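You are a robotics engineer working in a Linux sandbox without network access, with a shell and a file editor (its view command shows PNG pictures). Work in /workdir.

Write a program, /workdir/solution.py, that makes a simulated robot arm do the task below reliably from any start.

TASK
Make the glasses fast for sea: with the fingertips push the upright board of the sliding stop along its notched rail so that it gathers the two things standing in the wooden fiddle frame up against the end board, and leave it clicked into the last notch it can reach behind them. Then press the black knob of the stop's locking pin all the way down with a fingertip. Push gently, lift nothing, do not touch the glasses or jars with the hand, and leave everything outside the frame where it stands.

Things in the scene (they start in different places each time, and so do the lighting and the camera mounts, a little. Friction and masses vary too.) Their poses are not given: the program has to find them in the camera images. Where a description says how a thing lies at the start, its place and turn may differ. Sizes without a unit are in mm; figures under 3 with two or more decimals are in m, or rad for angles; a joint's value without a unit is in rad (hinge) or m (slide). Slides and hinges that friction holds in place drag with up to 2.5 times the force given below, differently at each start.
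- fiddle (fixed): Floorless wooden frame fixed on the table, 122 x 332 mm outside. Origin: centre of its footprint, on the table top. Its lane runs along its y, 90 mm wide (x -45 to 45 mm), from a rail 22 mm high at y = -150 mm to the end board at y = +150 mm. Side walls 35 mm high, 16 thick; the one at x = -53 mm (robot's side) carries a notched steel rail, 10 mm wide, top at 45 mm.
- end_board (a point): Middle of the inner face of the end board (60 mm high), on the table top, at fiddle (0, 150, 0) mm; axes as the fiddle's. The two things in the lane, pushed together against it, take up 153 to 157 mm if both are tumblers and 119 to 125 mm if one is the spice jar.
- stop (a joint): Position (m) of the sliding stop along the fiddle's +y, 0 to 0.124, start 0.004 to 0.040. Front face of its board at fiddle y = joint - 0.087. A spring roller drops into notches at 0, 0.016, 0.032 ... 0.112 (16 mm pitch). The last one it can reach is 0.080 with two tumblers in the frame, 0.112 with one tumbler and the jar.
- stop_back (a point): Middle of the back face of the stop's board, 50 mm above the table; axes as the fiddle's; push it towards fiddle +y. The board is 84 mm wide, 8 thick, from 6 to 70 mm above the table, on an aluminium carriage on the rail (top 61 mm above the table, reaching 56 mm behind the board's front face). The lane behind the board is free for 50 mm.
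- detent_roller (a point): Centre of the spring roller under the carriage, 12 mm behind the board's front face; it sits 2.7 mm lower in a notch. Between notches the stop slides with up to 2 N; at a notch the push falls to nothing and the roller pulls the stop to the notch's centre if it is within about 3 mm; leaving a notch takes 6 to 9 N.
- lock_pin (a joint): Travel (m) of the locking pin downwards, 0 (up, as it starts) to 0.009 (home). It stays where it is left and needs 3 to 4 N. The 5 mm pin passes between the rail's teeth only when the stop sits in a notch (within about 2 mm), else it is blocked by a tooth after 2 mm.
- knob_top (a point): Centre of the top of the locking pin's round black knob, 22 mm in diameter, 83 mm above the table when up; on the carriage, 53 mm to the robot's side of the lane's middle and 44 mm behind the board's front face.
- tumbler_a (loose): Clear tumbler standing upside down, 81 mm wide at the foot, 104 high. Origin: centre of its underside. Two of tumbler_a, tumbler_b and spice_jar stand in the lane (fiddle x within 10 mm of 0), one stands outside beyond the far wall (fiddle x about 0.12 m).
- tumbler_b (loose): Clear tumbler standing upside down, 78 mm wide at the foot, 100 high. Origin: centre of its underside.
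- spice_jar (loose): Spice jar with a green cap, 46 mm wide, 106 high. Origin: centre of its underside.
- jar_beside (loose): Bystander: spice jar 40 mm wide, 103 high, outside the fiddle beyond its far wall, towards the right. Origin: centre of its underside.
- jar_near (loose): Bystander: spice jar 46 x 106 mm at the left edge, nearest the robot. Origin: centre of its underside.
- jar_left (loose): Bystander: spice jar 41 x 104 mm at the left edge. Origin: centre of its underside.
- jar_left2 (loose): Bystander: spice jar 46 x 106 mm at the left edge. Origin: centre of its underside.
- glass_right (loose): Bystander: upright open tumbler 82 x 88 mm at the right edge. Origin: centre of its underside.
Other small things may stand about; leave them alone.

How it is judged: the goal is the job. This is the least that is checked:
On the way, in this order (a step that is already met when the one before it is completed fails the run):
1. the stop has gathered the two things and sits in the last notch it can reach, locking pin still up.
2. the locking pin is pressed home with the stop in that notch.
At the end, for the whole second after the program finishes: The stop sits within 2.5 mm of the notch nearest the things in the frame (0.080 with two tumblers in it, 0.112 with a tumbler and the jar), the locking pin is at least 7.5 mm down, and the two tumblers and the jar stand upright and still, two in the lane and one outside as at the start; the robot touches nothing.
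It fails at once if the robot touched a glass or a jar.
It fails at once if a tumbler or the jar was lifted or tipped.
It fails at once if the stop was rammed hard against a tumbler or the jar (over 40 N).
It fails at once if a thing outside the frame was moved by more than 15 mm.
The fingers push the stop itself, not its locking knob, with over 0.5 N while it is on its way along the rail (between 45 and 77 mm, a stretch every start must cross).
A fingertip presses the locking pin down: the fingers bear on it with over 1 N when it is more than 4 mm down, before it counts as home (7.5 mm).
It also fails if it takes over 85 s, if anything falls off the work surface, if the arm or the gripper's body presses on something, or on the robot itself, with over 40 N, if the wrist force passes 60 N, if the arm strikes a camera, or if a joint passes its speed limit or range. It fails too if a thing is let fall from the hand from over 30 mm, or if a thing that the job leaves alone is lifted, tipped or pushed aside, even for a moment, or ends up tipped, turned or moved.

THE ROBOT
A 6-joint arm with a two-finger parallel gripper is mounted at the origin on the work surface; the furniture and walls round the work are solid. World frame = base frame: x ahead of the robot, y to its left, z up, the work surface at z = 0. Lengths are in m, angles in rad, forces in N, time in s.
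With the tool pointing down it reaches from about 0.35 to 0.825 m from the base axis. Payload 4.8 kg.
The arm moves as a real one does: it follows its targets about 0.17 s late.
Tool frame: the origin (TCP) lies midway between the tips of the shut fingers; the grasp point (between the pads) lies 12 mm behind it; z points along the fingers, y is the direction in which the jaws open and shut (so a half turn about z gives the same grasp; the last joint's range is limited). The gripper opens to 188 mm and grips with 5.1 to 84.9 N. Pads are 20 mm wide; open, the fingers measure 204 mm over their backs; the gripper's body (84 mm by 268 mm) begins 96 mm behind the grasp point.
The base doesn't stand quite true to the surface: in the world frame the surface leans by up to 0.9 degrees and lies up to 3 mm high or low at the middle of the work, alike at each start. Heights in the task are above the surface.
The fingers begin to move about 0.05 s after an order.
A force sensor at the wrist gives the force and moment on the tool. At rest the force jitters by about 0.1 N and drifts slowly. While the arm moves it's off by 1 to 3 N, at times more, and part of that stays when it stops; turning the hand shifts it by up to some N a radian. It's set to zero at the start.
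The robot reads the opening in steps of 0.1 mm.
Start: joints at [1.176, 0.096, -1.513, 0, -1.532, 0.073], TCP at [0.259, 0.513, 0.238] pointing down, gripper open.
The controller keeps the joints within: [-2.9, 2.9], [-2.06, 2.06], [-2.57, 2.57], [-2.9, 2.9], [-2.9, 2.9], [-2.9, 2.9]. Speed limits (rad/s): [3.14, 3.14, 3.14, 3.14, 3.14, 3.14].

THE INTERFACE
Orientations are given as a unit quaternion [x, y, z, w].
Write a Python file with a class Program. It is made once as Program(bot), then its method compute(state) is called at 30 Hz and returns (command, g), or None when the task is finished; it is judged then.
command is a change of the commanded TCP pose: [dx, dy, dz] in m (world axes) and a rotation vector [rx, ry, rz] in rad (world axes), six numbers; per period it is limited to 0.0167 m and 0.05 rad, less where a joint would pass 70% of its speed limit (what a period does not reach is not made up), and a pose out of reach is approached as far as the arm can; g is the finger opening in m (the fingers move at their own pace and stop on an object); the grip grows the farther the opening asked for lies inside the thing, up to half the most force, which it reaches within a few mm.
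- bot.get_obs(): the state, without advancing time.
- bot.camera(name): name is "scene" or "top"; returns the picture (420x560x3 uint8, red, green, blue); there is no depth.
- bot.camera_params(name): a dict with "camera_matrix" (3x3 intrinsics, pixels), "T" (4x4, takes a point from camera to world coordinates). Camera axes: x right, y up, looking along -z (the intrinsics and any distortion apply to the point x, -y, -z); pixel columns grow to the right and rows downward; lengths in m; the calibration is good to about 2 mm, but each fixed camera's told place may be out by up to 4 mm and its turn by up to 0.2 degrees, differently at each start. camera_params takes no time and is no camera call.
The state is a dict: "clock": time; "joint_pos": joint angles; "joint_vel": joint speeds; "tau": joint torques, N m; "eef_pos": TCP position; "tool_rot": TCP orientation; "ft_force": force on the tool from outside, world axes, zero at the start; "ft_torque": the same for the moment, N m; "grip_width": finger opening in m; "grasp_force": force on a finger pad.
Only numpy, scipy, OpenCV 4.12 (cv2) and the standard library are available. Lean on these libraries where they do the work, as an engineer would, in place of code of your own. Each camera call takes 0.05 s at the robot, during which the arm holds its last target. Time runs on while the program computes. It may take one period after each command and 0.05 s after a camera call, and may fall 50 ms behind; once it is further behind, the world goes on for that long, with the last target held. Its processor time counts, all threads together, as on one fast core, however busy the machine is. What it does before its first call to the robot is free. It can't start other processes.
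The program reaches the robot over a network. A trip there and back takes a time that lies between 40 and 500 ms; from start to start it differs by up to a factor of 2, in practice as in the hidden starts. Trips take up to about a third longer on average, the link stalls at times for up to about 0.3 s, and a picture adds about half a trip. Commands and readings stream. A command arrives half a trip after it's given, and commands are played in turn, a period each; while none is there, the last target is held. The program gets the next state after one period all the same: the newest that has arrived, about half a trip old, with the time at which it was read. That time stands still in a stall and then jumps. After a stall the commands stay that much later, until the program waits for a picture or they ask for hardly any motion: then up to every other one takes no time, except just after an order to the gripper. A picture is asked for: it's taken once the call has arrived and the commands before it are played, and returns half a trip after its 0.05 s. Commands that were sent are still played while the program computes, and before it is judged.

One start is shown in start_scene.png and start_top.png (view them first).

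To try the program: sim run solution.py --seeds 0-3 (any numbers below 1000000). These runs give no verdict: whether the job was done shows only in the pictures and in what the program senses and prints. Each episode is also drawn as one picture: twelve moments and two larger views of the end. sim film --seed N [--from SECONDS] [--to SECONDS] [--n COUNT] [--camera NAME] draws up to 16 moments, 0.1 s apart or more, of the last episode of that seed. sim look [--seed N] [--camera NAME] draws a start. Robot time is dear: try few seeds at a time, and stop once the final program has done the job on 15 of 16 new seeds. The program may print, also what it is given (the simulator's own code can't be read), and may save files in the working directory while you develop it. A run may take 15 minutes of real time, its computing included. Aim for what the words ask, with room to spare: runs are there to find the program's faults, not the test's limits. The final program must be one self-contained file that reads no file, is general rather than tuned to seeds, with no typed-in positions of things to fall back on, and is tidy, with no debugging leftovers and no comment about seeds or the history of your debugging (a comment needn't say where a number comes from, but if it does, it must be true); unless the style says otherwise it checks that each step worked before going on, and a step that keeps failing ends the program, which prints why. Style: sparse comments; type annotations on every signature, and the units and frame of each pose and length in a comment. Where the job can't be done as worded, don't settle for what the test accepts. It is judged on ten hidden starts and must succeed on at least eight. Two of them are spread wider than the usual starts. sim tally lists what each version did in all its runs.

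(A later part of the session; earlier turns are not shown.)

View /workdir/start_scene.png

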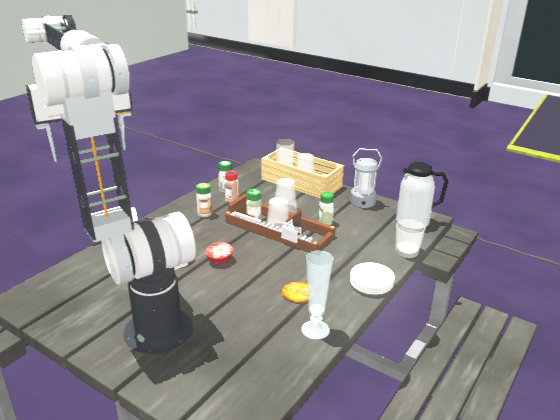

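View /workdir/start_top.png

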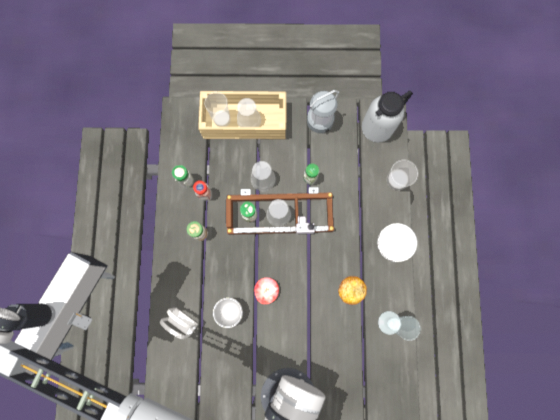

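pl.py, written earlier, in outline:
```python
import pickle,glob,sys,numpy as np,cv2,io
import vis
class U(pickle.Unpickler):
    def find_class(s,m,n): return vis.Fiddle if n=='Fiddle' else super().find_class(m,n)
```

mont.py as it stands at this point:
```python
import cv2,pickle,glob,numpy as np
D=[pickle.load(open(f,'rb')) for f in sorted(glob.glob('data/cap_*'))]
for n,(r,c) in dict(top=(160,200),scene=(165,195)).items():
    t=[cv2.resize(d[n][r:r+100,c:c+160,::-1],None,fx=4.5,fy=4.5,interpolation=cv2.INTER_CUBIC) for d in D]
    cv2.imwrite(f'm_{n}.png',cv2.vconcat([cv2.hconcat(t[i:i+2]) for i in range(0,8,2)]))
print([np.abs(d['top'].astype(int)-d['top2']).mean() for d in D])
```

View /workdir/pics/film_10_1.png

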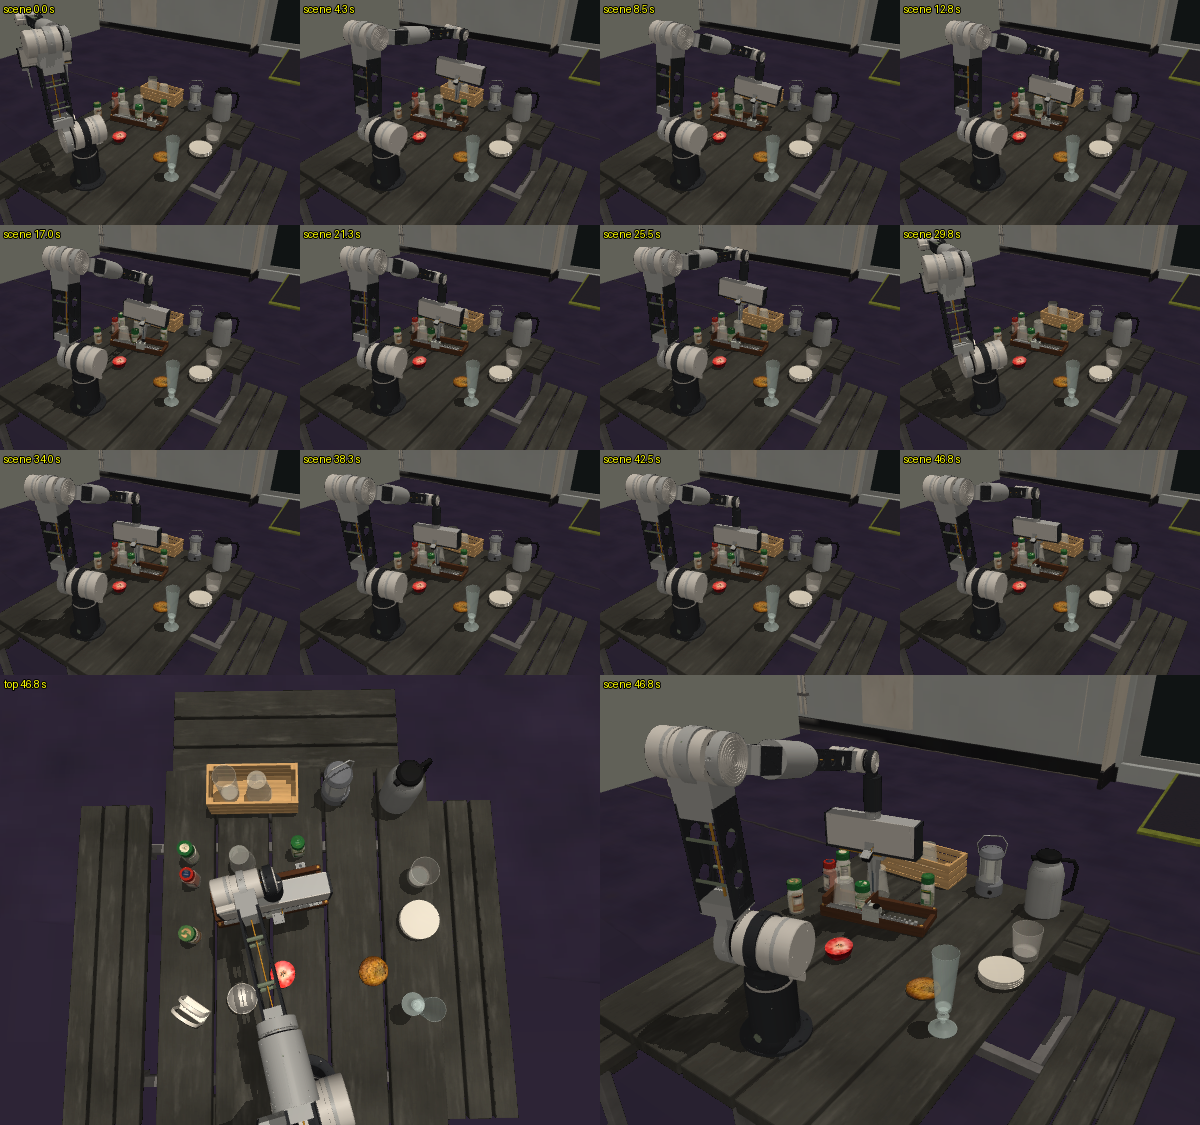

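```bash
cd /workdir; cat > solution.py <<'E'
"""Push the fiddle's sliding stop into its last notch, then press its locking pin home.

Lengths are in m, angles in rad, forces in N, times in s. "World" is the robot's base frame.
"Fiddle" has its origin at the frame's centre on the table, +y towards the end board, z up.
"Travel" is the stop's position on its rail (m along fiddle +y).
"""
from __future__ import annotations

from collections.abc import Generator, Iterator
from dataclasses import dataclass
from typing import Any

import cv2
import numpy as np
from numpy.typing import ArrayLike
from scipy import ndimage
from scipy.spatial.transform import Rotation, Slerp

RATE = 30  # Hz

# The fiddle and its stop: m, fiddle frame, at travel 0.
STUDS = np.array([[x, y, 0.037] for x in (-0.053, 0.053) for y in (-0.158, 0.158)])
FAR_WALL_TOP = np.array([0.053, 0.0, 0.035])
BOARD_TOP = np.array([0.0, -0.091, 0.070])
KNOB_TOP = np.array([-0.053, -0.131, 0.083])
PUSH_POINT = np.array([0.010, -0.103, 0.050])  # TCP with the shut fingers against the board
KNOB_RADIUS = 0.011
JAR_HEIGHT = 0.106
PIN_STROKE = 0.009

# Along the rail: m of travel.
NOTCH_PITCH = 0.016
ROLLER_REACH = 0.003
LAST_NOTCH_WITH_JAR = 0.112
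LAST_NOTCH_WITH_TUMBLERS = 0.080
SIGHT_TOLERANCE = 0.005

TRANSIT_HEIGHT = 0.22  # m, TCP above the table
PUSH_LEAN = 0.1  # rad, keeps the fingers' shafts away from the glasses

# TCP speeds, m/s.
TRANSIT_SPEED = 0.2
VERTICAL_SPEED = 0.1
RELEASE_SPEED = 0.04
PUSH_SPEED = 0.008
SEAT_SPEED = 0.005
PRESS_SPEED = 0.003
BOTTOM_SPEED = 0.0012
TURN_SPEED = 0.5  # rad/s

# Forces, N.
TOUCH_FORCE = 1.8
NOTCH_FORCE = 4.0
BUMP_LIMIT = 10.0
PRESS_LIMIT = 14.0
PUSH_LIMIT = 20.0

ATTEMPTS = 2

# Yields one command a period: TCP change in world axes, [m, m, m, rad, rad, rad].
Steps = Generator[np.ndarray, None, Any]


class StepFailed(Exception):
    """A step did not work; the message says why."""


@dataclass(frozen=True)
class Fiddle:
    """Pose of the fiddle in the world frame."""

    origin: np.ndarray  # m
    yaw: float  # rad about world z

    @property
    def axes(self) -> np.ndarray:
        return Rotation.from_euler("z", self.yaw).as_matrix()

    def to_world(self, points: ArrayLike) -> np.ndarray:
        """Points in m, fiddle frame to world frame."""
        return np.asarray(points) @ self.axes.T + self.origin

    def to_local(self, points: ArrayLike) -> np.ndarray:
        """Points in m, world frame to fiddle frame."""
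        return (np.asarray(points) - self.origin) @ self.axes

    def hand_rotation(self, lean: float) -> Rotation:
        """Tool in the world frame: down, jaws along the lane, tips `lean` rad forward."""
        return Rotation.from_euler("xz", [np.pi + lean, self.yaw])


class View:
    """A picture together with its calibration."""

    def __init__(self, image: np.ndarray, params: dict[str, Any]) -> None:
        pose = np.asarray(params["T"])  # camera to world, m
        self.image = image.astype(np.float32)
        self.eye = pose[:3, 3]
        self.projection = np.asarray(params["camera_matrix"]) @ (pose[:3, :3] * [1, -1, -1]).T

    def on_plane(self, pixels: np.ndarray, height: float) -> np.ndarray:
        """World points (m) seen at (column, row) pixels on the plane world z = height (m)."""
        rays = np.c_[pixels, np.ones(len(pixels))] @ np.linalg.inv(self.projection).T
        return self.eye + rays * (height - self.eye[2]) / rays[:, 2:]

    def colours(self, points: np.ndarray) -> np.ndarray:
        """Red, green and blue (first axis) seen at world points (m)."""
        col, row, depth = np.moveaxis((points - self.eye) @ self.projection.T, -1, 0)
        return np.array([ndimage.map_coordinates(channel, [row / depth, col / depth], order=1)
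                         for channel in cv2.split(self.image)])


def along_lane(distance: float) -> np.ndarray:
    """A shift of `distance` (m) along fiddle +y."""
    return np.array([0.0, distance, 0.0])


def upward(distance: float) -> np.ndarray:
    """A shift of `distance` (m) along +z, in either frame."""
    return np.array([0.0, 0.0, distance])


def grid(xs: ArrayLike, ys: ArrayLike) -> np.ndarray:
    """Level grid of points (m), indexed [x, y], at z = 0."""
    return np.stack(np.meshgrid(xs, ys, [0.0], indexing="ij"), axis=-1)[:, :, 0]


def is_wood(colours: np.ndarray) -> np.ndarray:
    red, green, blue = colours
    return (red > 1.2 * green) & (red > 1.3 * blue)


def yellow_spots(view: View) -> np.ndarray:
    """Centres (m, world, at stud height) of the strongest small yellow spots."""
    red, green, blue = cv2.split(view.image)
    yellow = np.maximum(np.minimum(red, green) - blue, 0)
    spot = cv2.GaussianBlur(yellow, (0, 0), 1.0) - cv2.GaussianBlur(yellow, (0, 0), 3.0)
    inner = spot[3:-3, 3:-3]
    corners = np.argwhere((inner == ndimage.maximum_filter(inner, 7)) & (inner > 12))
    pixels = []
    for row, col in corners[np.argsort(-inner[tuple(corners.T)])[:60]]:
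        patch = yellow[row:row + 7, col:col + 7]
        down, across = ndimage.center_of_mass(np.maximum(patch - 0.6 * patch.max(), 0))
        pixels.append((col + across, row + down))
    return view.on_plane(np.reshape(pixels, (-1, 2)), STUDS[0, 2])


def fit_fiddle(studs: np.ndarray, seen: np.ndarray) -> Fiddle:
    """Least-squares level pose that takes `studs` (m, fiddle) to `seen` (m, world)."""
    model, found = studs - studs.mean(axis=0), seen - seen.mean(axis=0)
    yaw = float(np.arctan2(np.cross(model, found)[:, 2].sum(), (model * found).sum()))
    return Fiddle(seen.mean(axis=0) - Rotation.from_euler("z", yaw).apply(studs.mean(axis=0)), yaw)


def find_fiddle(view: View) -> Fiddle:
    """Locate the frame by at least three brass corner studs and its wooden far wall."""
    spots = yellow_spots(view)
    far_wall = FAR_WALL_TOP + grid([0.0], np.linspace(-0.14, 0.14, 40))
    length = STUDS[1, 1] - STUDS[0, 1]
    one_length_apart = np.abs(np.linalg.norm(spots[:, None] - spots, axis=2) - length) < 0.008
    right_to_left = spots[:, None, 1] < spots[:, 1]
    best, best_score = None, 0.0
    for pair in np.argwhere(one_length_apart & right_to_left):
        for side in (STUDS[:2], STUDS[2:]):
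            expected = fit_fiddle(side, spots[pair]).to_world(STUDS)
            misses = np.linalg.norm(expected[:, None] - spots, axis=2)
            matched = misses.min(axis=1) < 0.005
            if matched.sum() < 3:
                continue
            fiddle = fit_fiddle(STUDS[matched], spots[misses.argmin(axis=1)[matched]])
            wood = is_wood(view.colours(fiddle.to_world(far_wall))).mean()
            if wood > 0.5 and matched.sum() + wood > best_score:
                best, best_score = fiddle, matched.sum() + wood
    if best is None:
        raise StepFailed("the fiddle was not found in the top picture")
    return best


def find_stop(view: View, fiddle: Fiddle) -> float:
    """The stop's travel (m): where the dark knob and the wooden board both show."""
    cell, radius, slack = 0.0005, 30, 6  # m, cells, cells
    travels = np.arange(-10, 260) * cell
    span = np.arange(-radius, radius + 1) * cell
    outside_knob = (np.hypot(*np.meshgrid(span, span)) > KNOB_RADIUS).astype(np.float32)
    strip = KNOB_TOP + grid(np.arange(-radius - slack, radius + slack + 1) * cell,
                            travels[0] + np.arange(-radius, len(travels) + radius) * cell)
    knob = cv2.matchTemplate(view.colours(fiddle.to_world(strip)).mean(axis=0),
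                             cv2.GaussianBlur(outside_knob, (0, 0), 3),
                             cv2.TM_CCOEFF_NORMED).max(axis=0)
    board = BOARD_TOP + grid(np.linspace(-0.015, 0.035, 20), travels)
    wood = is_wood(view.colours(fiddle.to_world(board))).mean(axis=0)
    score = knob * (ndimage.maximum_filter1d(wood, 2 * slack + 1) > 0.4)
    if score.max() < 0.3:
        raise StepFailed("the stop was not found in the top picture")
    return float(travels[score.argmax()])


def find_last_notch(view: View, fiddle: Fiddle) -> float:
    """Travel (m) of the last notch in reach, by whether the jar's green cap is over the lane."""
    cell = 0.002  # m
    lane = upward(JAR_HEIGHT) + grid(np.arange(-0.04, 0.04, cell), np.arange(-0.09, 0.15, cell))
    red, green, blue = view.colours(fiddle.to_world(lane))
    cap_area = np.sum((green > 1.25 * red) & (green > 1.2 * blue)) * cell**2  # m^2
    return LAST_NOTCH_WITH_JAR if cap_area > 5e-4 else LAST_NOTCH_WITH_TUMBLERS


def felt_offset(travels: np.ndarray, forces: np.ndarray, start: float) -> float:
    """How much farther (m, fiddle +y) the hand feels the notches than the camera puts them.

    `travels` (m) and `forces` (N) trace a push of the stop from travel `start` (m).
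    """
    if forces.max() < NOTCH_FORCE:
        raise StepFailed("no notch was felt while pushing the stop")
    held = travels[forces > 0.7 * forces.max()]
    phase = np.angle(np.exp(2j * np.pi * held / NOTCH_PITCH).sum()) / (2 * np.pi) * NOTCH_PITCH
    # The force peaks fix the offset up to whole pitches. Two independent guesses settle that:
    # the calibration (no offset), and the first notch lying less than a pitch beyond the start.
    first_notch = travels[np.argmax(forces > 0.5 * forces.max())]
    guess = (first_notch - start - (NOTCH_PITCH - ROLLER_REACH) / 2) / 2
    return float(phase + NOTCH_PITCH * np.round((guess - phase) / NOTCH_PITCH))


class Arm:
    """Straight TCP moves and wrist force readings; poses in m and forces in N, world frame."""

    def __init__(self, state: dict[str, Any]) -> None:
        self.state = state
        self.target = self.position
        self.rotation = Rotation.from_quat(state["tool_rot"])
        self.force_zero = np.zeros(3)
        self.trace: list[tuple[np.ndarray, np.ndarray]] = []  # position and force since settling

    @property
    def position(self) -> np.ndarray:
        return np.array(self.state["eef_pos"], dtype=float)

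    @property
    def force(self) -> np.ndarray:
        """Outside force on the tool: the median of the last few readings."""
        return np.median([force for _, force in self.trace[-3:]] or [np.zeros(3)], axis=0)

    def update(self, state: dict[str, Any]) -> None:
        is_new = state["clock"] > self.state["clock"]
        self.state = state
        if is_new:
            self.trace.append((self.position, state["ft_force"] - self.force_zero))

    def move(self, goal: np.ndarray, speed: float, rotation: Rotation | None = None,
             ease: bool = True) -> Steps:
        """Move to `goal` (m, world) at a mean `speed` (m/s)."""
        start = self.target
        rotation = self.rotation if rotation is None else rotation
        turn = Slerp([0, 1], Rotation.concatenate([self.rotation, rotation]))
        duration = max(np.linalg.norm(goal - start) / speed,
                       (rotation * self.rotation.inv()).magnitude() / TURN_SPEED, 0.2)
        shares = np.linspace(0, 1, int(duration * RATE) + 1)[1:]
        for share in shares**2 * (3 - 2 * shares) if ease else shares:
            target, turned = start + share * (goal - start), turn(share)
            command = np.r_[target - self.target, (turned * self.rotation.inv()).as_rotvec()]
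            self.target, self.rotation = target, turned
            yield command

    def hold(self, duration: float) -> Steps:
        for _ in range(round(duration * RATE)):
            yield np.zeros(6)

    def until_force(self, steps: Steps, limit: float) -> Steps:
        """Run `steps`; break off and return True if the force passes `limit` (N)."""
        for command in steps:
            yield command
            if np.linalg.norm(self.force) > limit:
                return True
        return False

    def settle(self) -> Steps:
        """Wait for rest in free air, then zero the force and the tracking error."""
        self.trace = []
        for command in self.hold(5.0):
            yield command
            if len(self.trace) < 10:
                continue
            positions, forces = np.swapaxes(self.trace[-10:], 0, 1)
            is_still = np.ptp(positions, axis=0).max() < 0.0002
            if is_still and np.linalg.norm(self.position - self.target) < 0.004:
                self.force_zero = self.force_zero + np.median(forces, axis=0)
                self.target, self.trace = self.position, []
                return
        raise StepFailed("the arm did not come to rest at its target")

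    def lower_onto(self, goal: np.ndarray, rotation: Rotation) -> Steps:
        """Cross to above `goal` (m, world), come straight down to it and settle."""
        yield from self.move(np.r_[goal[:2], TRANSIT_HEIGHT], TRANSIT_SPEED, rotation)
        if (yield from self.until_force(self.move(goal, VERTICAL_SPEED), BUMP_LIMIT)):
            raise StepFailed("the hand met something on its way down")
        yield from self.settle()

    def rise(self) -> Steps:
        yield from self.move(np.r_[self.target[:2], TRANSIT_HEIGHT], VERTICAL_SPEED)


class Program:
    def __init__(self, bot: Any) -> None:
        self.bot = bot
        self.arm = Arm(bot.get_obs())
        self.start_position, self.start_rotation = self.arm.target, self.arm.rotation  # m, world
        self.steps: Iterator[np.ndarray] = self.run()

    def compute(self, state: dict[str, Any]) -> tuple[np.ndarray, float] | None:
        self.arm.update(state)
        command = next(self.steps, None)
        return None if command is None else (command, 0.0)

    def look(self) -> View:
        return View(self.bot.camera("top"), self.bot.camera_params("top"))

    def run(self) -> Steps:
        try:
            fiddle, start, notch = self.survey()
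            offset = yield from self.seat_stop(fiddle, start, notch)
            yield from self.lock_stop(fiddle.to_world(KNOB_TOP + along_lane(notch + offset)),
                                      fiddle.hand_rotation(0.0))
            print("Done: the stop is locked in its last notch.")
        except StepFailed as failure:
            print(f"Gave up: {failure}.")
        yield from self.arm.rise()
        yield from self.arm.hold(0.5)

    def survey(self) -> tuple[Fiddle, float, float]:
        """The fiddle's pose, the stop's travel (m) and the last notch's travel (m)."""
        for _ in range(ATTEMPTS):
            view = self.look()
            try:
                fiddle = find_fiddle(view)
                return fiddle, find_stop(view, fiddle), find_last_notch(view, fiddle)
            except StepFailed as failure:
                reason = str(failure)
        raise StepFailed(reason)

    def seat_stop(self, fiddle: Fiddle, travel: float, notch: float) -> Steps:
        """Bring the stop from `travel` to `notch` (m) and see it there; return the offset (m)."""
        offset = None
        for _ in range(ATTEMPTS):
            offset = yield from self.push_stop(fiddle, travel, notch, offset)
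            yield from self.arm.rise()
            yield from self.arm.move(self.start_position, TRANSIT_SPEED, self.start_rotation)
            travel = find_stop(self.look(), fiddle)
            print(f"Stop seen at {travel * 1e3:.1f} mm, last notch at {notch * 1e3:.0f} mm; "
                  f"notches felt {offset * 1e3:+.1f} mm from where the camera puts them.")
            if abs(travel - notch) < SIGHT_TOLERANCE:
                return offset
            if travel > notch:
                raise StepFailed("the stop went past its last notch")
            offset += NOTCH_PITCH * round((notch - travel) / NOTCH_PITCH)
        raise StepFailed("the stop keeps falling short of its last notch")

    def push_stop(self, fiddle: Fiddle, travel: float, notch: float,
                  offset: float | None) -> Steps:
        """Push from `travel` to `notch` (m); feel for the offset (m) if unknown and return it."""
        arm = self.arm
        lane = fiddle.axes[:, 1]

        def behind_board(at: float) -> np.ndarray:
            """TCP position (m, world) against the board at travel `at` (m)."""
            return fiddle.to_world(PUSH_POINT + along_lane(at + (offset or 0.0)))

        def push(steps: Steps) -> Steps:
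            if (yield from arm.until_force(steps, PUSH_LIMIT)):
                raise StepFailed("the stop jammed before its last notch")

        yield from arm.lower_onto(behind_board(travel - 0.018), fiddle.hand_rotation(PUSH_LEAN))
        if arm.state["grip_width"] > 0.003:
            raise StepFailed("the fingers did not shut")
        try:
            yield from push(arm.move(behind_board(notch - 0.012), PUSH_SPEED, ease=False))
            if offset is None:
                positions, forces = np.swapaxes(arm.trace, 0, 1)
                offset = felt_offset(fiddle.to_local(positions)[:, 1] - PUSH_POINT[1],
                                     ndimage.median_filter(-forces @ lane, 3), travel)
            # The force peaks just past a notch's centre; the roller pulls the stop the last bit.
            yield from push(arm.move(behind_board(notch - 0.001), SEAT_SPEED, ease=False))
            yield from push(arm.hold(1.6))
            shortfall = (arm.target - arm.position) @ lane
        except StepFailed:
            yield from arm.move(arm.position - 0.010 * lane, RELEASE_SPEED)
            raise
        yield from arm.move(arm.target - 0.012 * lane, RELEASE_SPEED)
        if shortfall > 0.002:
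            raise StepFailed("the stop did not click into its last notch")
        return offset

    def lock_stop(self, knob: np.ndarray, rotation: Rotation) -> Steps:
        """Press the knob, whose top is at about `knob` (m, world), until the pin is home."""
        arm = self.arm
        above, floor = knob + upward(0.011), knob - upward(PIN_STROKE + 0.009)
        yield from arm.lower_onto(above, rotation)
        top = None  # m, world z of the TCP on the knob with the pin up
        for _ in range(ATTEMPTS):
            if not (yield from arm.until_force(arm.move(floor, PRESS_SPEED, ease=False),
                                               TOUCH_FORCE)):
                raise StepFailed("the fingertips did not meet the knob")
            top = arm.position[2] if top is None else top
            bottomed = yield from self.press_down(np.r_[knob[:2], top])
            stroke = top - arm.position[2]
            yield from arm.move(above, RELEASE_SPEED)
            print(f"Pin pressed {stroke * 1e3:.1f} mm down.")
            if bottomed and abs(stroke - PIN_STROKE) < 0.001:
                return
            yield from arm.settle()
        raise StepFailed("the locking pin does not go home")

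    def press_down(self, top: np.ndarray) -> Steps:
        """Press from the knob's `top` (m, world); return whether the pin met a hard stop."""
        arm = self.arm
        stroke = arm.move(top - upward(PIN_STROKE - 0.001), PRESS_SPEED, ease=False)
        if (yield from arm.until_force(stroke, PRESS_LIMIT)):
            return True
        drag = np.median([np.linalg.norm(force) for _, force in arm.trace[-15:]])
        bottom = arm.move(top - upward(PIN_STROKE + 0.003), BOTTOM_SPEED, ease=False)
        return (yield from arm.until_force(bottom, drag + 4.0))
E
cat > v3.py <<'E'
from solution import *
import pickle,glob,time
from pl import U
D=[pickle.load(open(f,'rb')) for f in sorted(glob.glob('data/cap_*'))]
rng=np.random.default_rng(0)
for d in D:
    t=time.time();v=View(d['top'],d['top_p']);f=find_fiddle(v);s=find_stop(v,f);n=find_last_notch(v,f)
    print(f,s,n,round(time.time()-t,3),end=' ')
    bad=0;e=[]
    for k in range(25):
        im=np.clip((d['top']/255.)**rng.uniform(.75,1.4)*255*rng.uniform(.55,1.3)*rng.uniform(.92,1.08,3)+rng.normal(0,2,d['top'].shape),0,255).astype(np.uint8)
        try:
            v=View(im,d['top_p']);g=find_fiddle(v);e.append((np.linalg.norm(g.origin-f.origin),abs(find_stop(v,g)-s),abs(find_last_notch(v,g)-n)))
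        except StepFailed as x: bad+=1;print(x)
    print(bad,np.max(e,0).round(4))
E
python v3.py && sim run solution.py --seeds 2-5
```

```text
Fiddle(origin=array([ 5.35920044e-01,  1.09645294e-01, -6.93889390e-17]), yaw=0.1978151385585856) 0.013000000000000001 0.112 0.157 0 [0.0003 0.0005 0.    ]
Fiddle(origin=array([ 4.83233275e-01, -2.76180416e-02, -7.63278329e-17]), yaw=-0.18010704851107473) 0.03 0.112 0.029 0 [0.0003 0.0005 0.    ]
Fiddle(origin=array([ 5.21185540e-01, -6.89060287e-02, -7.63278329e-17]), yaw=0.03875189269427042) 0.0265 0.112 0.029 0 [0.0004 0.0005 0.    ]
Fiddle(origin=array([ 5.67129608e-01, -8.61855433e-02, -7.63278329e-17]), yaw=-0.21463843965147908) 0.022 0.08 0.027 the fiddle was not found in the top picture
1 [0.0004 0.0005 0.    ]
Fiddle(origin=array([ 4.94888220e-01,  1.03079508e-01, -7.63278329e-17]), yaw=-0.18749134073434084) 0.0385 0.112 0.031 0 [0.0007 0.0005 0.    ]
Fiddle(origin=array([ 5.57042668e-01,  2.86218934e-02, -7.63278329e-17]), yaw=-0.09563500744571748) 0.0225 0.08 0.035 0 [0.0003 0.0005 0.    ]
Fiddle(origin=array([ 5.85560459e-01,  4.21493758e-02, -1.31838984e-16]), yaw=-0.05255986799686562) 0.0115 0.112 0.028 the fiddle was not found in the top picture
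the fiddle was not found in the top picture
2 [0.0002 0.0005 0.    ]
Fiddle(origin=array([ 5.47352193e-01,  1.27738201e-01, -6.93889390e-17]), yaw=-0.11865025040720467) 0.027 0.112 0.033 the stop was not found in the top picture
1 [0.0004 0.0005 0.    ]
seed 2: ran (42.97 s)
  peaks (forces smoothed over 0.04 s; joint_speed as a share of its limit): {'wrist_N': 10.09, 'joint_speed': 0.24}
  printed:
    Stop seen at 111.0 mm, last notch at 112 mm; notches felt -0.4 mm from where the camera puts them.
    Pin pressed 9.2 mm down.
    Done: the stop is locked in its last notch.
seed 3: ran (45.38 s)
  peaks (forces smoothed over 0.04 s; joint_speed as a share of its limit): {'wrist_N': 10.25, 'joint_speed': 0.23}
  printed:
    Stop seen at 113.0 mm, last notch at 112 mm; notches felt +4.6 mm from where the camera puts them.
    Pin pressed 9.2 mm down.
    Done: the stop is locked in its last notch.
seed 4: ran (42.45 s)
  peaks (forces smoothed over 0.04 s; joint_speed as a share of its limit): {'wrist_N': 11.98, 'joint_speed': 0.22}
  printed:
    Stop seen at 112.5 mm, last notch at 112 mm; notches felt +1.4 mm from where the camera puts them.
    Pin pressed 9.3 mm down.
    Done: the stop is locked in its last notch.
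seed 5: ran (41.23 s)
  peaks (forces smoothed over 0.04 s; joint_speed as a share of its limit): {'wrist_N': 10.14, 'joint_speed': 0.22}
  printed:
    Stop seen at 81.0 mm, last notch at 80 mm; notches felt +1.4 mm from where the camera puts them.
    Pin pressed 9.2 mm down.
    Done: the stop is locked in its last notch.
seed 2 drawn, picture: /workdir/pics/film_14_2.png
seed 3 drawn, picture: /workdir/pics/film_14_3.png
seed 4 drawn, picture: /workdir/pics/film_14_4.png
seed 5 drawn, picture: /workdir/pics/film_14_5.png
4 run
```

```bash
cd /workdir; python - <<'E'
s=open('solution.py').read()
s=s.replace('''    """A picture together with its calibration."""
''','''    """A picture, white-balanced on the grey table in its middle, with its calibration."""
''')
s=s.replace('''        self.image = image.astype(np.float32)
''','''        rows, cols = image.shape[:2]
        table = np.median(image[rows // 3:-rows // 3, cols // 3:-cols // 3], axis=(0, 1))
        self.image = (image * (TABLE_GREY / np.maximum(table, 1))).astype(np.float32)
''')
s=s.replace('''RATE = 30  # Hz
''','''RATE = 30  # Hz
TABLE_GREY = 120  # pixel level that the table is scaled to
''')
s=s.replace("(red > 1.2 * green) & (red > 1.3 * blue)","(red > 1.12 * green) & (red > 1.2 * blue)")
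s=s.replace("(inner > 12)","(inner > 8)")
s=s.replace('''            target, turned = start + share * (goal - start), turn(share)
            command = np.r_[target - self.target, (turned * self.rotation.inv()).as_rotvec()]
            self.target, self.rotation = target, turned
            yield command
''','''            yield self.step(start + share * (goal - start), turn(share))
''')
s=s.replace('''    def move(self, goal''','''    def step(self, target: np.ndarray, rotation: Rotation) -> np.ndarray:
        """The command that shifts the target to `target` (m, world) and `rotation` (world)."""
        command = np.r_[target - self.target, (rotation * self.rotation.inv()).as_rotvec()]
        self.target, self.rotation = target, rotation
        return command

    def move(self, goal''')
i=s.index("    def lock_stop")
s=s[:i]+'''    def lock_stop(self, knob: np.ndarray, rotation: Rotation) -> Steps:
        """Press the knob, whose top is at about `knob` (m, world), until the pin is home."""
        above = knob + upward(0.011)
        yield from self.arm.lower_onto(above, rotation)
        top = -np.inf  # m, world z of the TCP on the knob with the pin up
        for _ in range(ATTEMPTS):
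            touched, bottom = yield from self.press_down(knob[2] - PIN_STROKE - 0.009)
            top = max(top, touched)
            yield from self.arm.move(above, RELEASE_SPEED)
            print(f"Pin pressed {(top - bottom) * 1e3:.1f} mm down.")
            if top - bottom > PIN_STROKE - 0.001:
                return
            yield from self.arm.settle()
        raise StepFailed("the locking pin is blocked before it is home")

    def press_down(self, floor: float) -> Steps:
        """Press to a hard stop above `floor`; return the heights of touch and stop (m, world z)."""
        arm = self.arm
        touched, drags = arm.position[2], []
        while arm.target[2] > floor:
            height, load = arm.position[2], arm.force[2]
            if load < TOUCH_FORCE:
                touched, drags = height, []
            drags.append(load)
            is_near_home = touched - height > PIN_STROKE * 0.6
            if load > PRESS_LIMIT or (is_near_home and load > np.median(drags) + BOTTOM_FORCE):
                return touched, height
            speed = BOTTOM_SPEED if is_near_home else PRESS_SPEED
            yield arm.step(arm.target - upward(speed / RATE), arm.rotation)
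        raise StepFailed("the fingertips met no hard stop under the knob")
'''
s=s.replace("NOTCH_FORCE = 4.0\n","NOTCH_FORCE = 4.0\nBOTTOM_FORCE = 4.0  # over the pin's drag\n")
open('solution.py','w').write(s)
E
python v3.py
cat solution.py > dev.py; cat >> dev.py <<'E'

import pickle,time
_P=Program; _felt=felt_offset; _ff=find_fiddle
REC={}
def felt_offset(t,f,s):
    o=_felt(t,f,s); REC['felt']=(t,f,s,o); return o-SHORT
SHORT=0.0; SHIFT=np.zeros(3)
class Program(_P):
    def look(self):
        v=_P.look(self); v.eye=v.eye+SHIFT; REC.setdefault('v',[]).append(v.image); return v
    def compute(self,st):
        REC.setdefault('log',[]).append((st['clock'],self.arm.target,st['eef_pos'],st['ft_force']))
        return _P.compute(self,st)
    def run(self):
        yield from _P.run(self)
        yield from self.arm.move(self.start_position, TRANSIT_SPEED, self.start_rotation)
        self.look(); REC['f']=vars(find_fiddle(self.look()))
        pickle.dump(REC,open(f'data/dev_{time.time_ns()}.pkl','wb'))
E
sed 's/^SHORT=0.0;/SHORT=0.016;/' dev.py > dev_short.py
sed 's/SHIFT=np.zeros(3)/SHIFT=np.array([-.006,.006,0])/' dev.py > dev_a.py
sed 's/SHIFT=np.zeros(3)/SHIFT=np.array([.006,-.006,0])/' dev.py > dev_b.py
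sim run dev_short.py --seeds 6; sim run dev_a.py --seeds 1; sim run dev_b.py --seeds 3
```

```text
Fiddle(origin=array([ 5.35887343e-01,  1.09635034e-01, -7.63278329e-17]), yaw=0.19781373772467317) 0.013000000000000001 0.112 0.047 0 [0.0004 0.0005 0.    ]
Fiddle(origin=array([ 4.83209817e-01, -2.76160368e-02, -7.63278329e-17]), yaw=-0.17999794361081822) 0.03 0.112 0.031 0 [0.001 0.001 0.   ]
Fiddle(origin=array([ 5.21166136e-01, -6.88870894e-02, -6.93889390e-17]), yaw=0.03887306749541584) 0.0265 0.112 0.031 0 [0.0004 0.0005 0.    ]
Fiddle(origin=array([ 5.67115500e-01, -8.61972103e-02, -6.93889390e-17]), yaw=-0.2145470947346316) 0.022 0.08 0.028 0 [0.0003 0.0005 0.    ]
Fiddle(origin=array([ 4.94860557e-01,  1.03073939e-01, -7.63278329e-17]), yaw=-0.18751718506838372) 0.0385 0.112 0.028 0 [0.001  0.0005 0.    ]
Fiddle(origin=array([ 5.57054296e-01,  2.86355338e-02, -6.93889390e-17]), yaw=-0.09587388150275371) 0.0225 0.08 0.027 0 [0.0004 0.0005 0.    ]
Fiddle(origin=array([ 5.85560753e-01,  4.21631386e-02, -7.63278329e-17]), yaw=-0.05258301420042599) 0.0115 0.112 0.038 0 [0.0003 0.0005 0.    ]
Fiddle(origin=array([ 5.47318126e-01,  1.27725177e-01, -7.63278329e-17]), yaw=-0.11868477154876378) 0.027 0.112 0.033 0 [0.0008 0.001  0.    ]
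seed 6: ran (65.31 s, 0.17 s of it while the program computed)
  peaks (forces smoothed over 0.04 s; joint_speed as a share of its limit): {'wrist_N': 10.34, 'joint_speed': 0.21}
  printed:
    Stop seen at 96.5 mm, last notch at 112 mm; notches felt -13.6 mm from where the camera puts them.
    Stop seen at 112.5 mm, last notch at 112 mm; notches felt +2.4 mm from where the camera puts them.
    Pin pressed 9.3 mm down.
    Done: the stop is locked in its last notch.
seed 6 drawn, picture: /workdir/pics/film_15_6.png
1 run
seed 1: ran (46.3 s)
  peaks (forces smoothed over 0.04 s; joint_speed as a share of its limit): {'wrist_N': 9.89, 'joint_speed': 0.21}
  printed:
    Stop seen at 113.0 mm, last notch at 112 mm; notches felt -10.9 mm from where the camera puts them.
    Pin pressed 9.2 mm down.
    Done: the stop is locked in its last notch.
seed 1 drawn, picture: /workdir/pics/film_16_1.png
1 run
seed 3: ran (50.84 s)
  peaks (forces smoothed over 0.04 s; joint_speed as a share of its limit): {'wrist_N': 10.5, 'joint_speed': 0.23}
  printed:
    Stop seen at 113.0 mm, last notch at 112 mm; notches felt +10.8 mm from where the camera puts them.
    Pin pressed 9.3 mm down.
    Done: the stop is locked in its last notch.
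seed 3 drawn, picture: /workdir/pics/film_17_3.png
1 run
```

```bash
cd /workdir; cat > v4.py <<'E'
from solution import *
import pickle,glob
from pl import plot
rows=[];pl=[]
for fn in sorted(glob.glob('data/dev_*'))[-3:]:
    R=pickle.load(open(fn,'rb'));f=Fiddle(**R['f'])
    a,b=R['v'][0],R['v'][-1]
    c=[np.clip(x,0,255)[80:340,150:430,::-1].astype(np.uint8) for x in(a,b,np.abs(a-b)*3)]
    rows.append(cv2.resize(cv2.hconcat(c),(1400,433),interpolation=cv2.INTER_CUBIC))
    L=R['log'];P=f.to_local([l[2] for l in L]);F=np.array([l[3] for l in L])@f.axes;t=np.array([l[0] for l in L])
    m=P[:,2]<.056;o=R['felt'][3]
    pl.append(plot((P[m,1]+.103-o)*1e3,[-F[m,1]],'',H=160))
    v=np.diff(P[:,1])/np.maximum(np.diff(t),1e-3);print('vmax fwd',v[m[1:]&(np.diff(t)>.02)].max(),'max travel',(P[m,1]+.103-o).max())
cv2.imwrite('z.png',cv2.vconcat(rows+pl))
E
python v4.py
```

View /workdir/z.png

```text
vmax fwd 0.058049576136750915 max travel 0.11142781423186979
vmax fwd 0.049558239582857676 max travel 0.11109804342186935
vmax fwd 0.061941364172069725 max travel 0.11141370925475098
```

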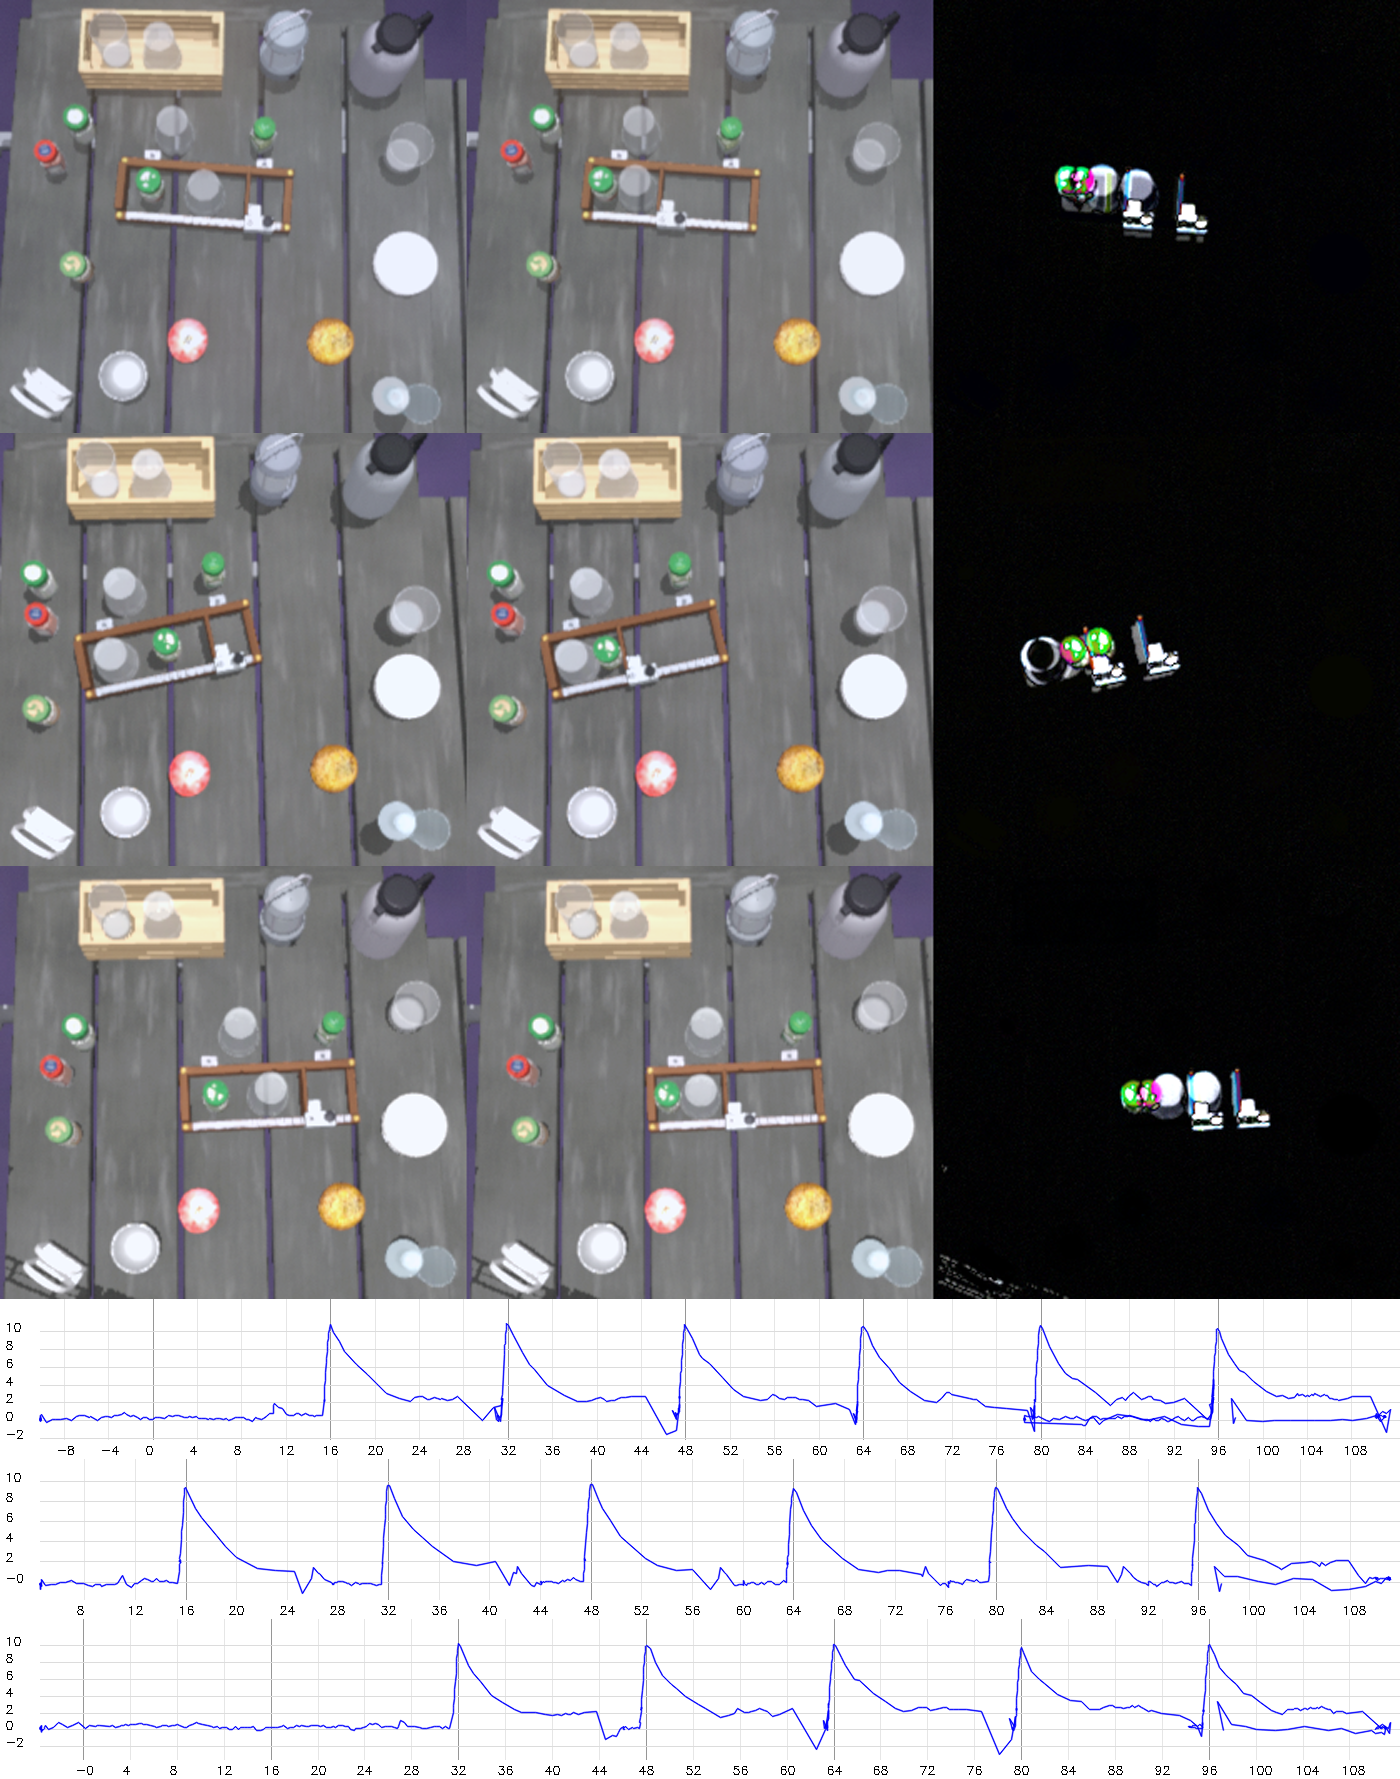

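```bash
cd /workdir; sim run solution.py --seeds 100-107 | grep -v drawn
```

```text
seed 100: ran (42.64 s)
  peaks (forces smoothed over 0.04 s; joint_speed as a share of its limit): {'wrist_N': 10.02, 'joint_speed': 0.22}
  printed:
    Stop seen at 80.0 mm, last notch at 80 mm; notches felt +7.2 mm from where the camera puts them.
    Pin pressed 9.2 mm down.
    Done: the stop is locked in its last notch.
seed 101: ran (44.76 s)
  peaks (forces smoothed over 0.04 s; joint_speed as a share of its limit): {'wrist_N': 9.39, 'joint_speed': 0.23}
  printed:
    Stop seen at 114.0 mm, last notch at 112 mm; notches felt +0.9 mm from where the camera puts them.
    Pin pressed 9.2 mm down.
    Done: the stop is locked in its last notch.
seed 102: ran (43.71 s, 0.05 s of it while the program computed)
  peaks (forces smoothed over 0.04 s; joint_speed as a share of its limit): {'wrist_N': 8.93, 'joint_speed': 0.23}
  printed:
    Stop seen at 111.0 mm, last notch at 112 mm; notches felt -2.1 mm from where the camera puts them.
    Pin pressed 9.2 mm down.
    Done: the stop is locked in its last notch.
seed 103: ran (38.28 s)
  peaks (forces smoothed over 0.04 s; joint_speed as a share of its limit): {'wrist_N': 10.12, 'joint_speed': 0.23}
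  printed:
    Stop seen at 80.0 mm, last notch at 80 mm; notches felt -6.6 mm from where the camera puts them.
    Pin pressed 9.3 mm down.
    Done: the stop is locked in its last notch.
seed 104: ran (45.58 s, 0.06 s of it while the program computed)
  peaks (forces smoothed over 0.04 s; joint_speed as a share of its limit): {'wrist_N': 9.77, 'joint_speed': 0.23}
  printed:
    Stop seen at 113.0 mm, last notch at 112 mm; notches felt +2.1 mm from where the camera puts them.
    Pin pressed 9.2 mm down.
    Done: the stop is locked in its last notch.
seed 105: ran (43.82 s)
  peaks (forces smoothed over 0.04 s; joint_speed as a share of its limit): {'wrist_N': 10.48, 'joint_speed': 0.23}
  printed:
    Stop seen at 111.5 mm, last notch at 112 mm; notches felt -5.4 mm from where the camera puts them.
    Pin pressed 9.2 mm down.
    Done: the stop is locked in its last notch.
seed 106: ran (47.72 s, 0.05 s of it while the program computed)
  peaks (forces smoothed over 0.04 s; joint_speed as a share of its limit): {'wrist_N': 10.23, 'joint_speed': 0.23}
  printed:
    Stop seen at 111.5 mm, last notch at 112 mm; notches felt +4.1 mm from where the camera puts them.
    Pin pressed 9.3 mm down.
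    Done: the stop is locked in its last notch.
seed 107: ran (41.93 s, 0.08 s of it while the program computed)
  peaks (forces smoothed over 0.04 s; joint_speed as a share of its limit): {'wrist_N': 9.45, 'joint_speed': 0.23}
  printed:
    Stop seen at 80.5 mm, last notch at 80 mm; notches felt +4.2 mm from where the camera puts them.
    Pin pressed 9.2 mm down.
    Done: the stop is locked in its last notch.
8 run
```

```bash
cd /workdir; sim run solution.py --seeds 108-115 | grep -v drawn; sim tally; python - <<'E'
import cv2,glob
t=[]
for s in range(100,116):
    im=cv2.imread(sorted(glob.glob(f'pics/film_*_{s}.png'))[-1])
    c=cv2.resize(im[830:980,770:1000],None,fx=1.7,fy=1.7,interpolation=cv2.INTER_CUBIC)
    c=cv2.convertScaleAbs(c,alpha=1.6);cv2.putText(c,str(s),(5,20),0,.6,(0,255,255));t.append(c)
cv2.imwrite('z.png',cv2.vconcat([cv2.hconcat(t[i:i+4]) for i in range(0,16,4)]))
E
```

View /workdir/z.png

```text
seed 108: ran (41.28 s)
  peaks (forces smoothed over 0.04 s; joint_speed as a share of its limit): {'wrist_N': 9.75, 'joint_speed': 0.22}
  printed:
    Stop seen at 77.5 mm, last notch at 80 mm; notches felt +4.6 mm from where the camera puts them.
    Pin pressed 9.3 mm down.
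    Done: the stop is locked in its last notch.
seed 109: ran (42.94 s)
  peaks (forces smoothed over 0.04 s; joint_speed as a share of its limit): {'wrist_N': 10.34, 'joint_speed': 0.22}
  printed:
    Stop seen at 80.5 mm, last notch at 80 mm; notches felt +7.4 mm from where the camera puts them.
    Pin pressed 9.3 mm down.
    Done: the stop is locked in its last notch.
seed 110: ran (43.77 s, 0.07 s of it while the program computed)
  peaks (forces smoothed over 0.04 s; joint_speed as a share of its limit): {'wrist_N': 9.14, 'joint_speed': 0.21}
  printed:
    Stop seen at 112.5 mm, last notch at 112 mm; notches felt +2.4 mm from where the camera puts them.
    Pin pressed 9.2 mm down.
    Done: the stop is locked in its last notch.
seed 111: ran (45.24 s, 0.08 s of it while the program computed)
  peaks (forces smoothed over 0.04 s; joint_speed as a share of its limit): {'wrist_N': 11.01, 'joint_speed': 0.22}
  printed:
    Stop seen at 113.5 mm, last notch at 112 mm; notches felt +4.7 mm from where the camera puts them.
    Pin pressed 9.3 mm down.
    Done: the stop is locked in its last notch.
seed 112: ran (41.86 s)
  peaks (forces smoothed over 0.04 s; joint_speed as a share of its limit): {'wrist_N': 9.85, 'joint_speed': 0.21}
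  printed:
    Stop seen at 111.5 mm, last notch at 112 mm; notches felt -3.1 mm from where the camera puts them.
    Pin pressed 9.3 mm down.
    Done: the stop is locked in its last notch.
seed 113: ran (43.23 s)
  peaks (forces smoothed over 0.04 s; joint_speed as a share of its limit): {'wrist_N': 9.82, 'joint_speed': 0.23}
  printed:
    Stop seen at 112.0 mm, last notch at 112 mm; notches felt -0.2 mm from where the camera puts them.
    Pin pressed 9.3 mm down.
    Done: the stop is locked in its last notch.
seed 114: ran (40.36 s)
  peaks (forces smoothed over 0.04 s; joint_speed as a share of its limit): {'wrist_N': 10.84, 'joint_speed': 0.22}
  printed:
    Stop seen at 80.0 mm, last notch at 80 mm; notches felt +3.6 mm from where the camera puts them.
    Pin pressed 9.2 mm down.
    Done: the stop is locked in its last notch.
seed 115: ran (44.72 s, 0.06 s of it while the program computed)
  peaks (forces smoothed over 0.04 s; joint_speed as a share of its limit): {'wrist_N': 10.88, 'joint_speed': 0.23}
  printed:
    Stop seen at 112.0 mm, last notch at 112 mm; notches felt +2.8 mm from where the camera puts them.
    Pin pressed 9.3 mm down.
    Done: the stop is locked in its last notch.
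8 run
version 1, cap.py: 8 runs, on seeds 0-7; peak wrist force 0 N, highest fall 0 mm, largest shift of a thing to be left alone 0 mm
version 2, exp.py: 2 runs, on seeds 0-1; peak wrist force 20 N, highest fall 0 mm, largest shift of a thing to be left alone 0 mm
version 3, solution.py: 4 runs, on seeds 2-5; peak wrist force 12 N, highest fall 0 mm, largest shift of a thing to be left alone 0 mm
version 4, dev_short.py: 1 runs, on seeds 6; peak wrist force 10 N, highest fall 0 mm, largest shift of a thing to be left alone 0 mm
version 5, dev_a.py: 1 runs, on seeds 1; peak wrist force 10 N, highest fall 0 mm, largest shift of a thing to be left alone 0 mm
version 6, dev_b.py: 1 runs, on seeds 3; peak wrist force 10 N, highest fall 0 mm, largest shift of a thing to be left alone 0 mm
version 7, solution.py as it stands: 16 runs, on seeds 100-115; peak wrist force 11 N, highest fall 0 mm, largest shift of a thing to be left alone 0 mm
```

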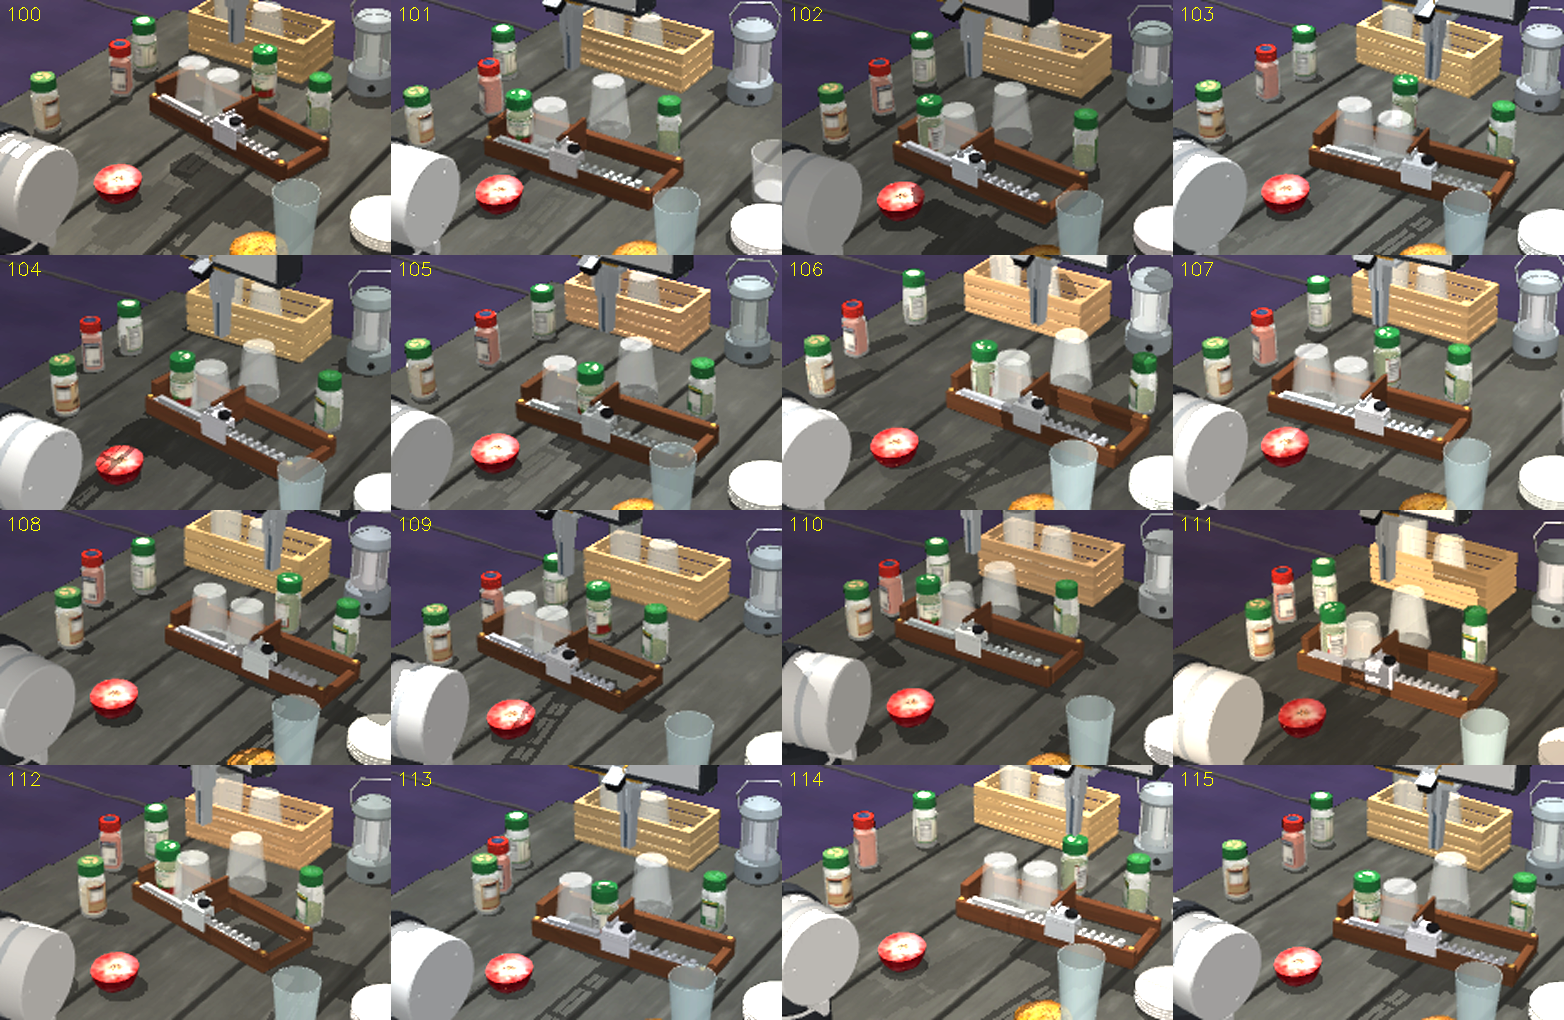

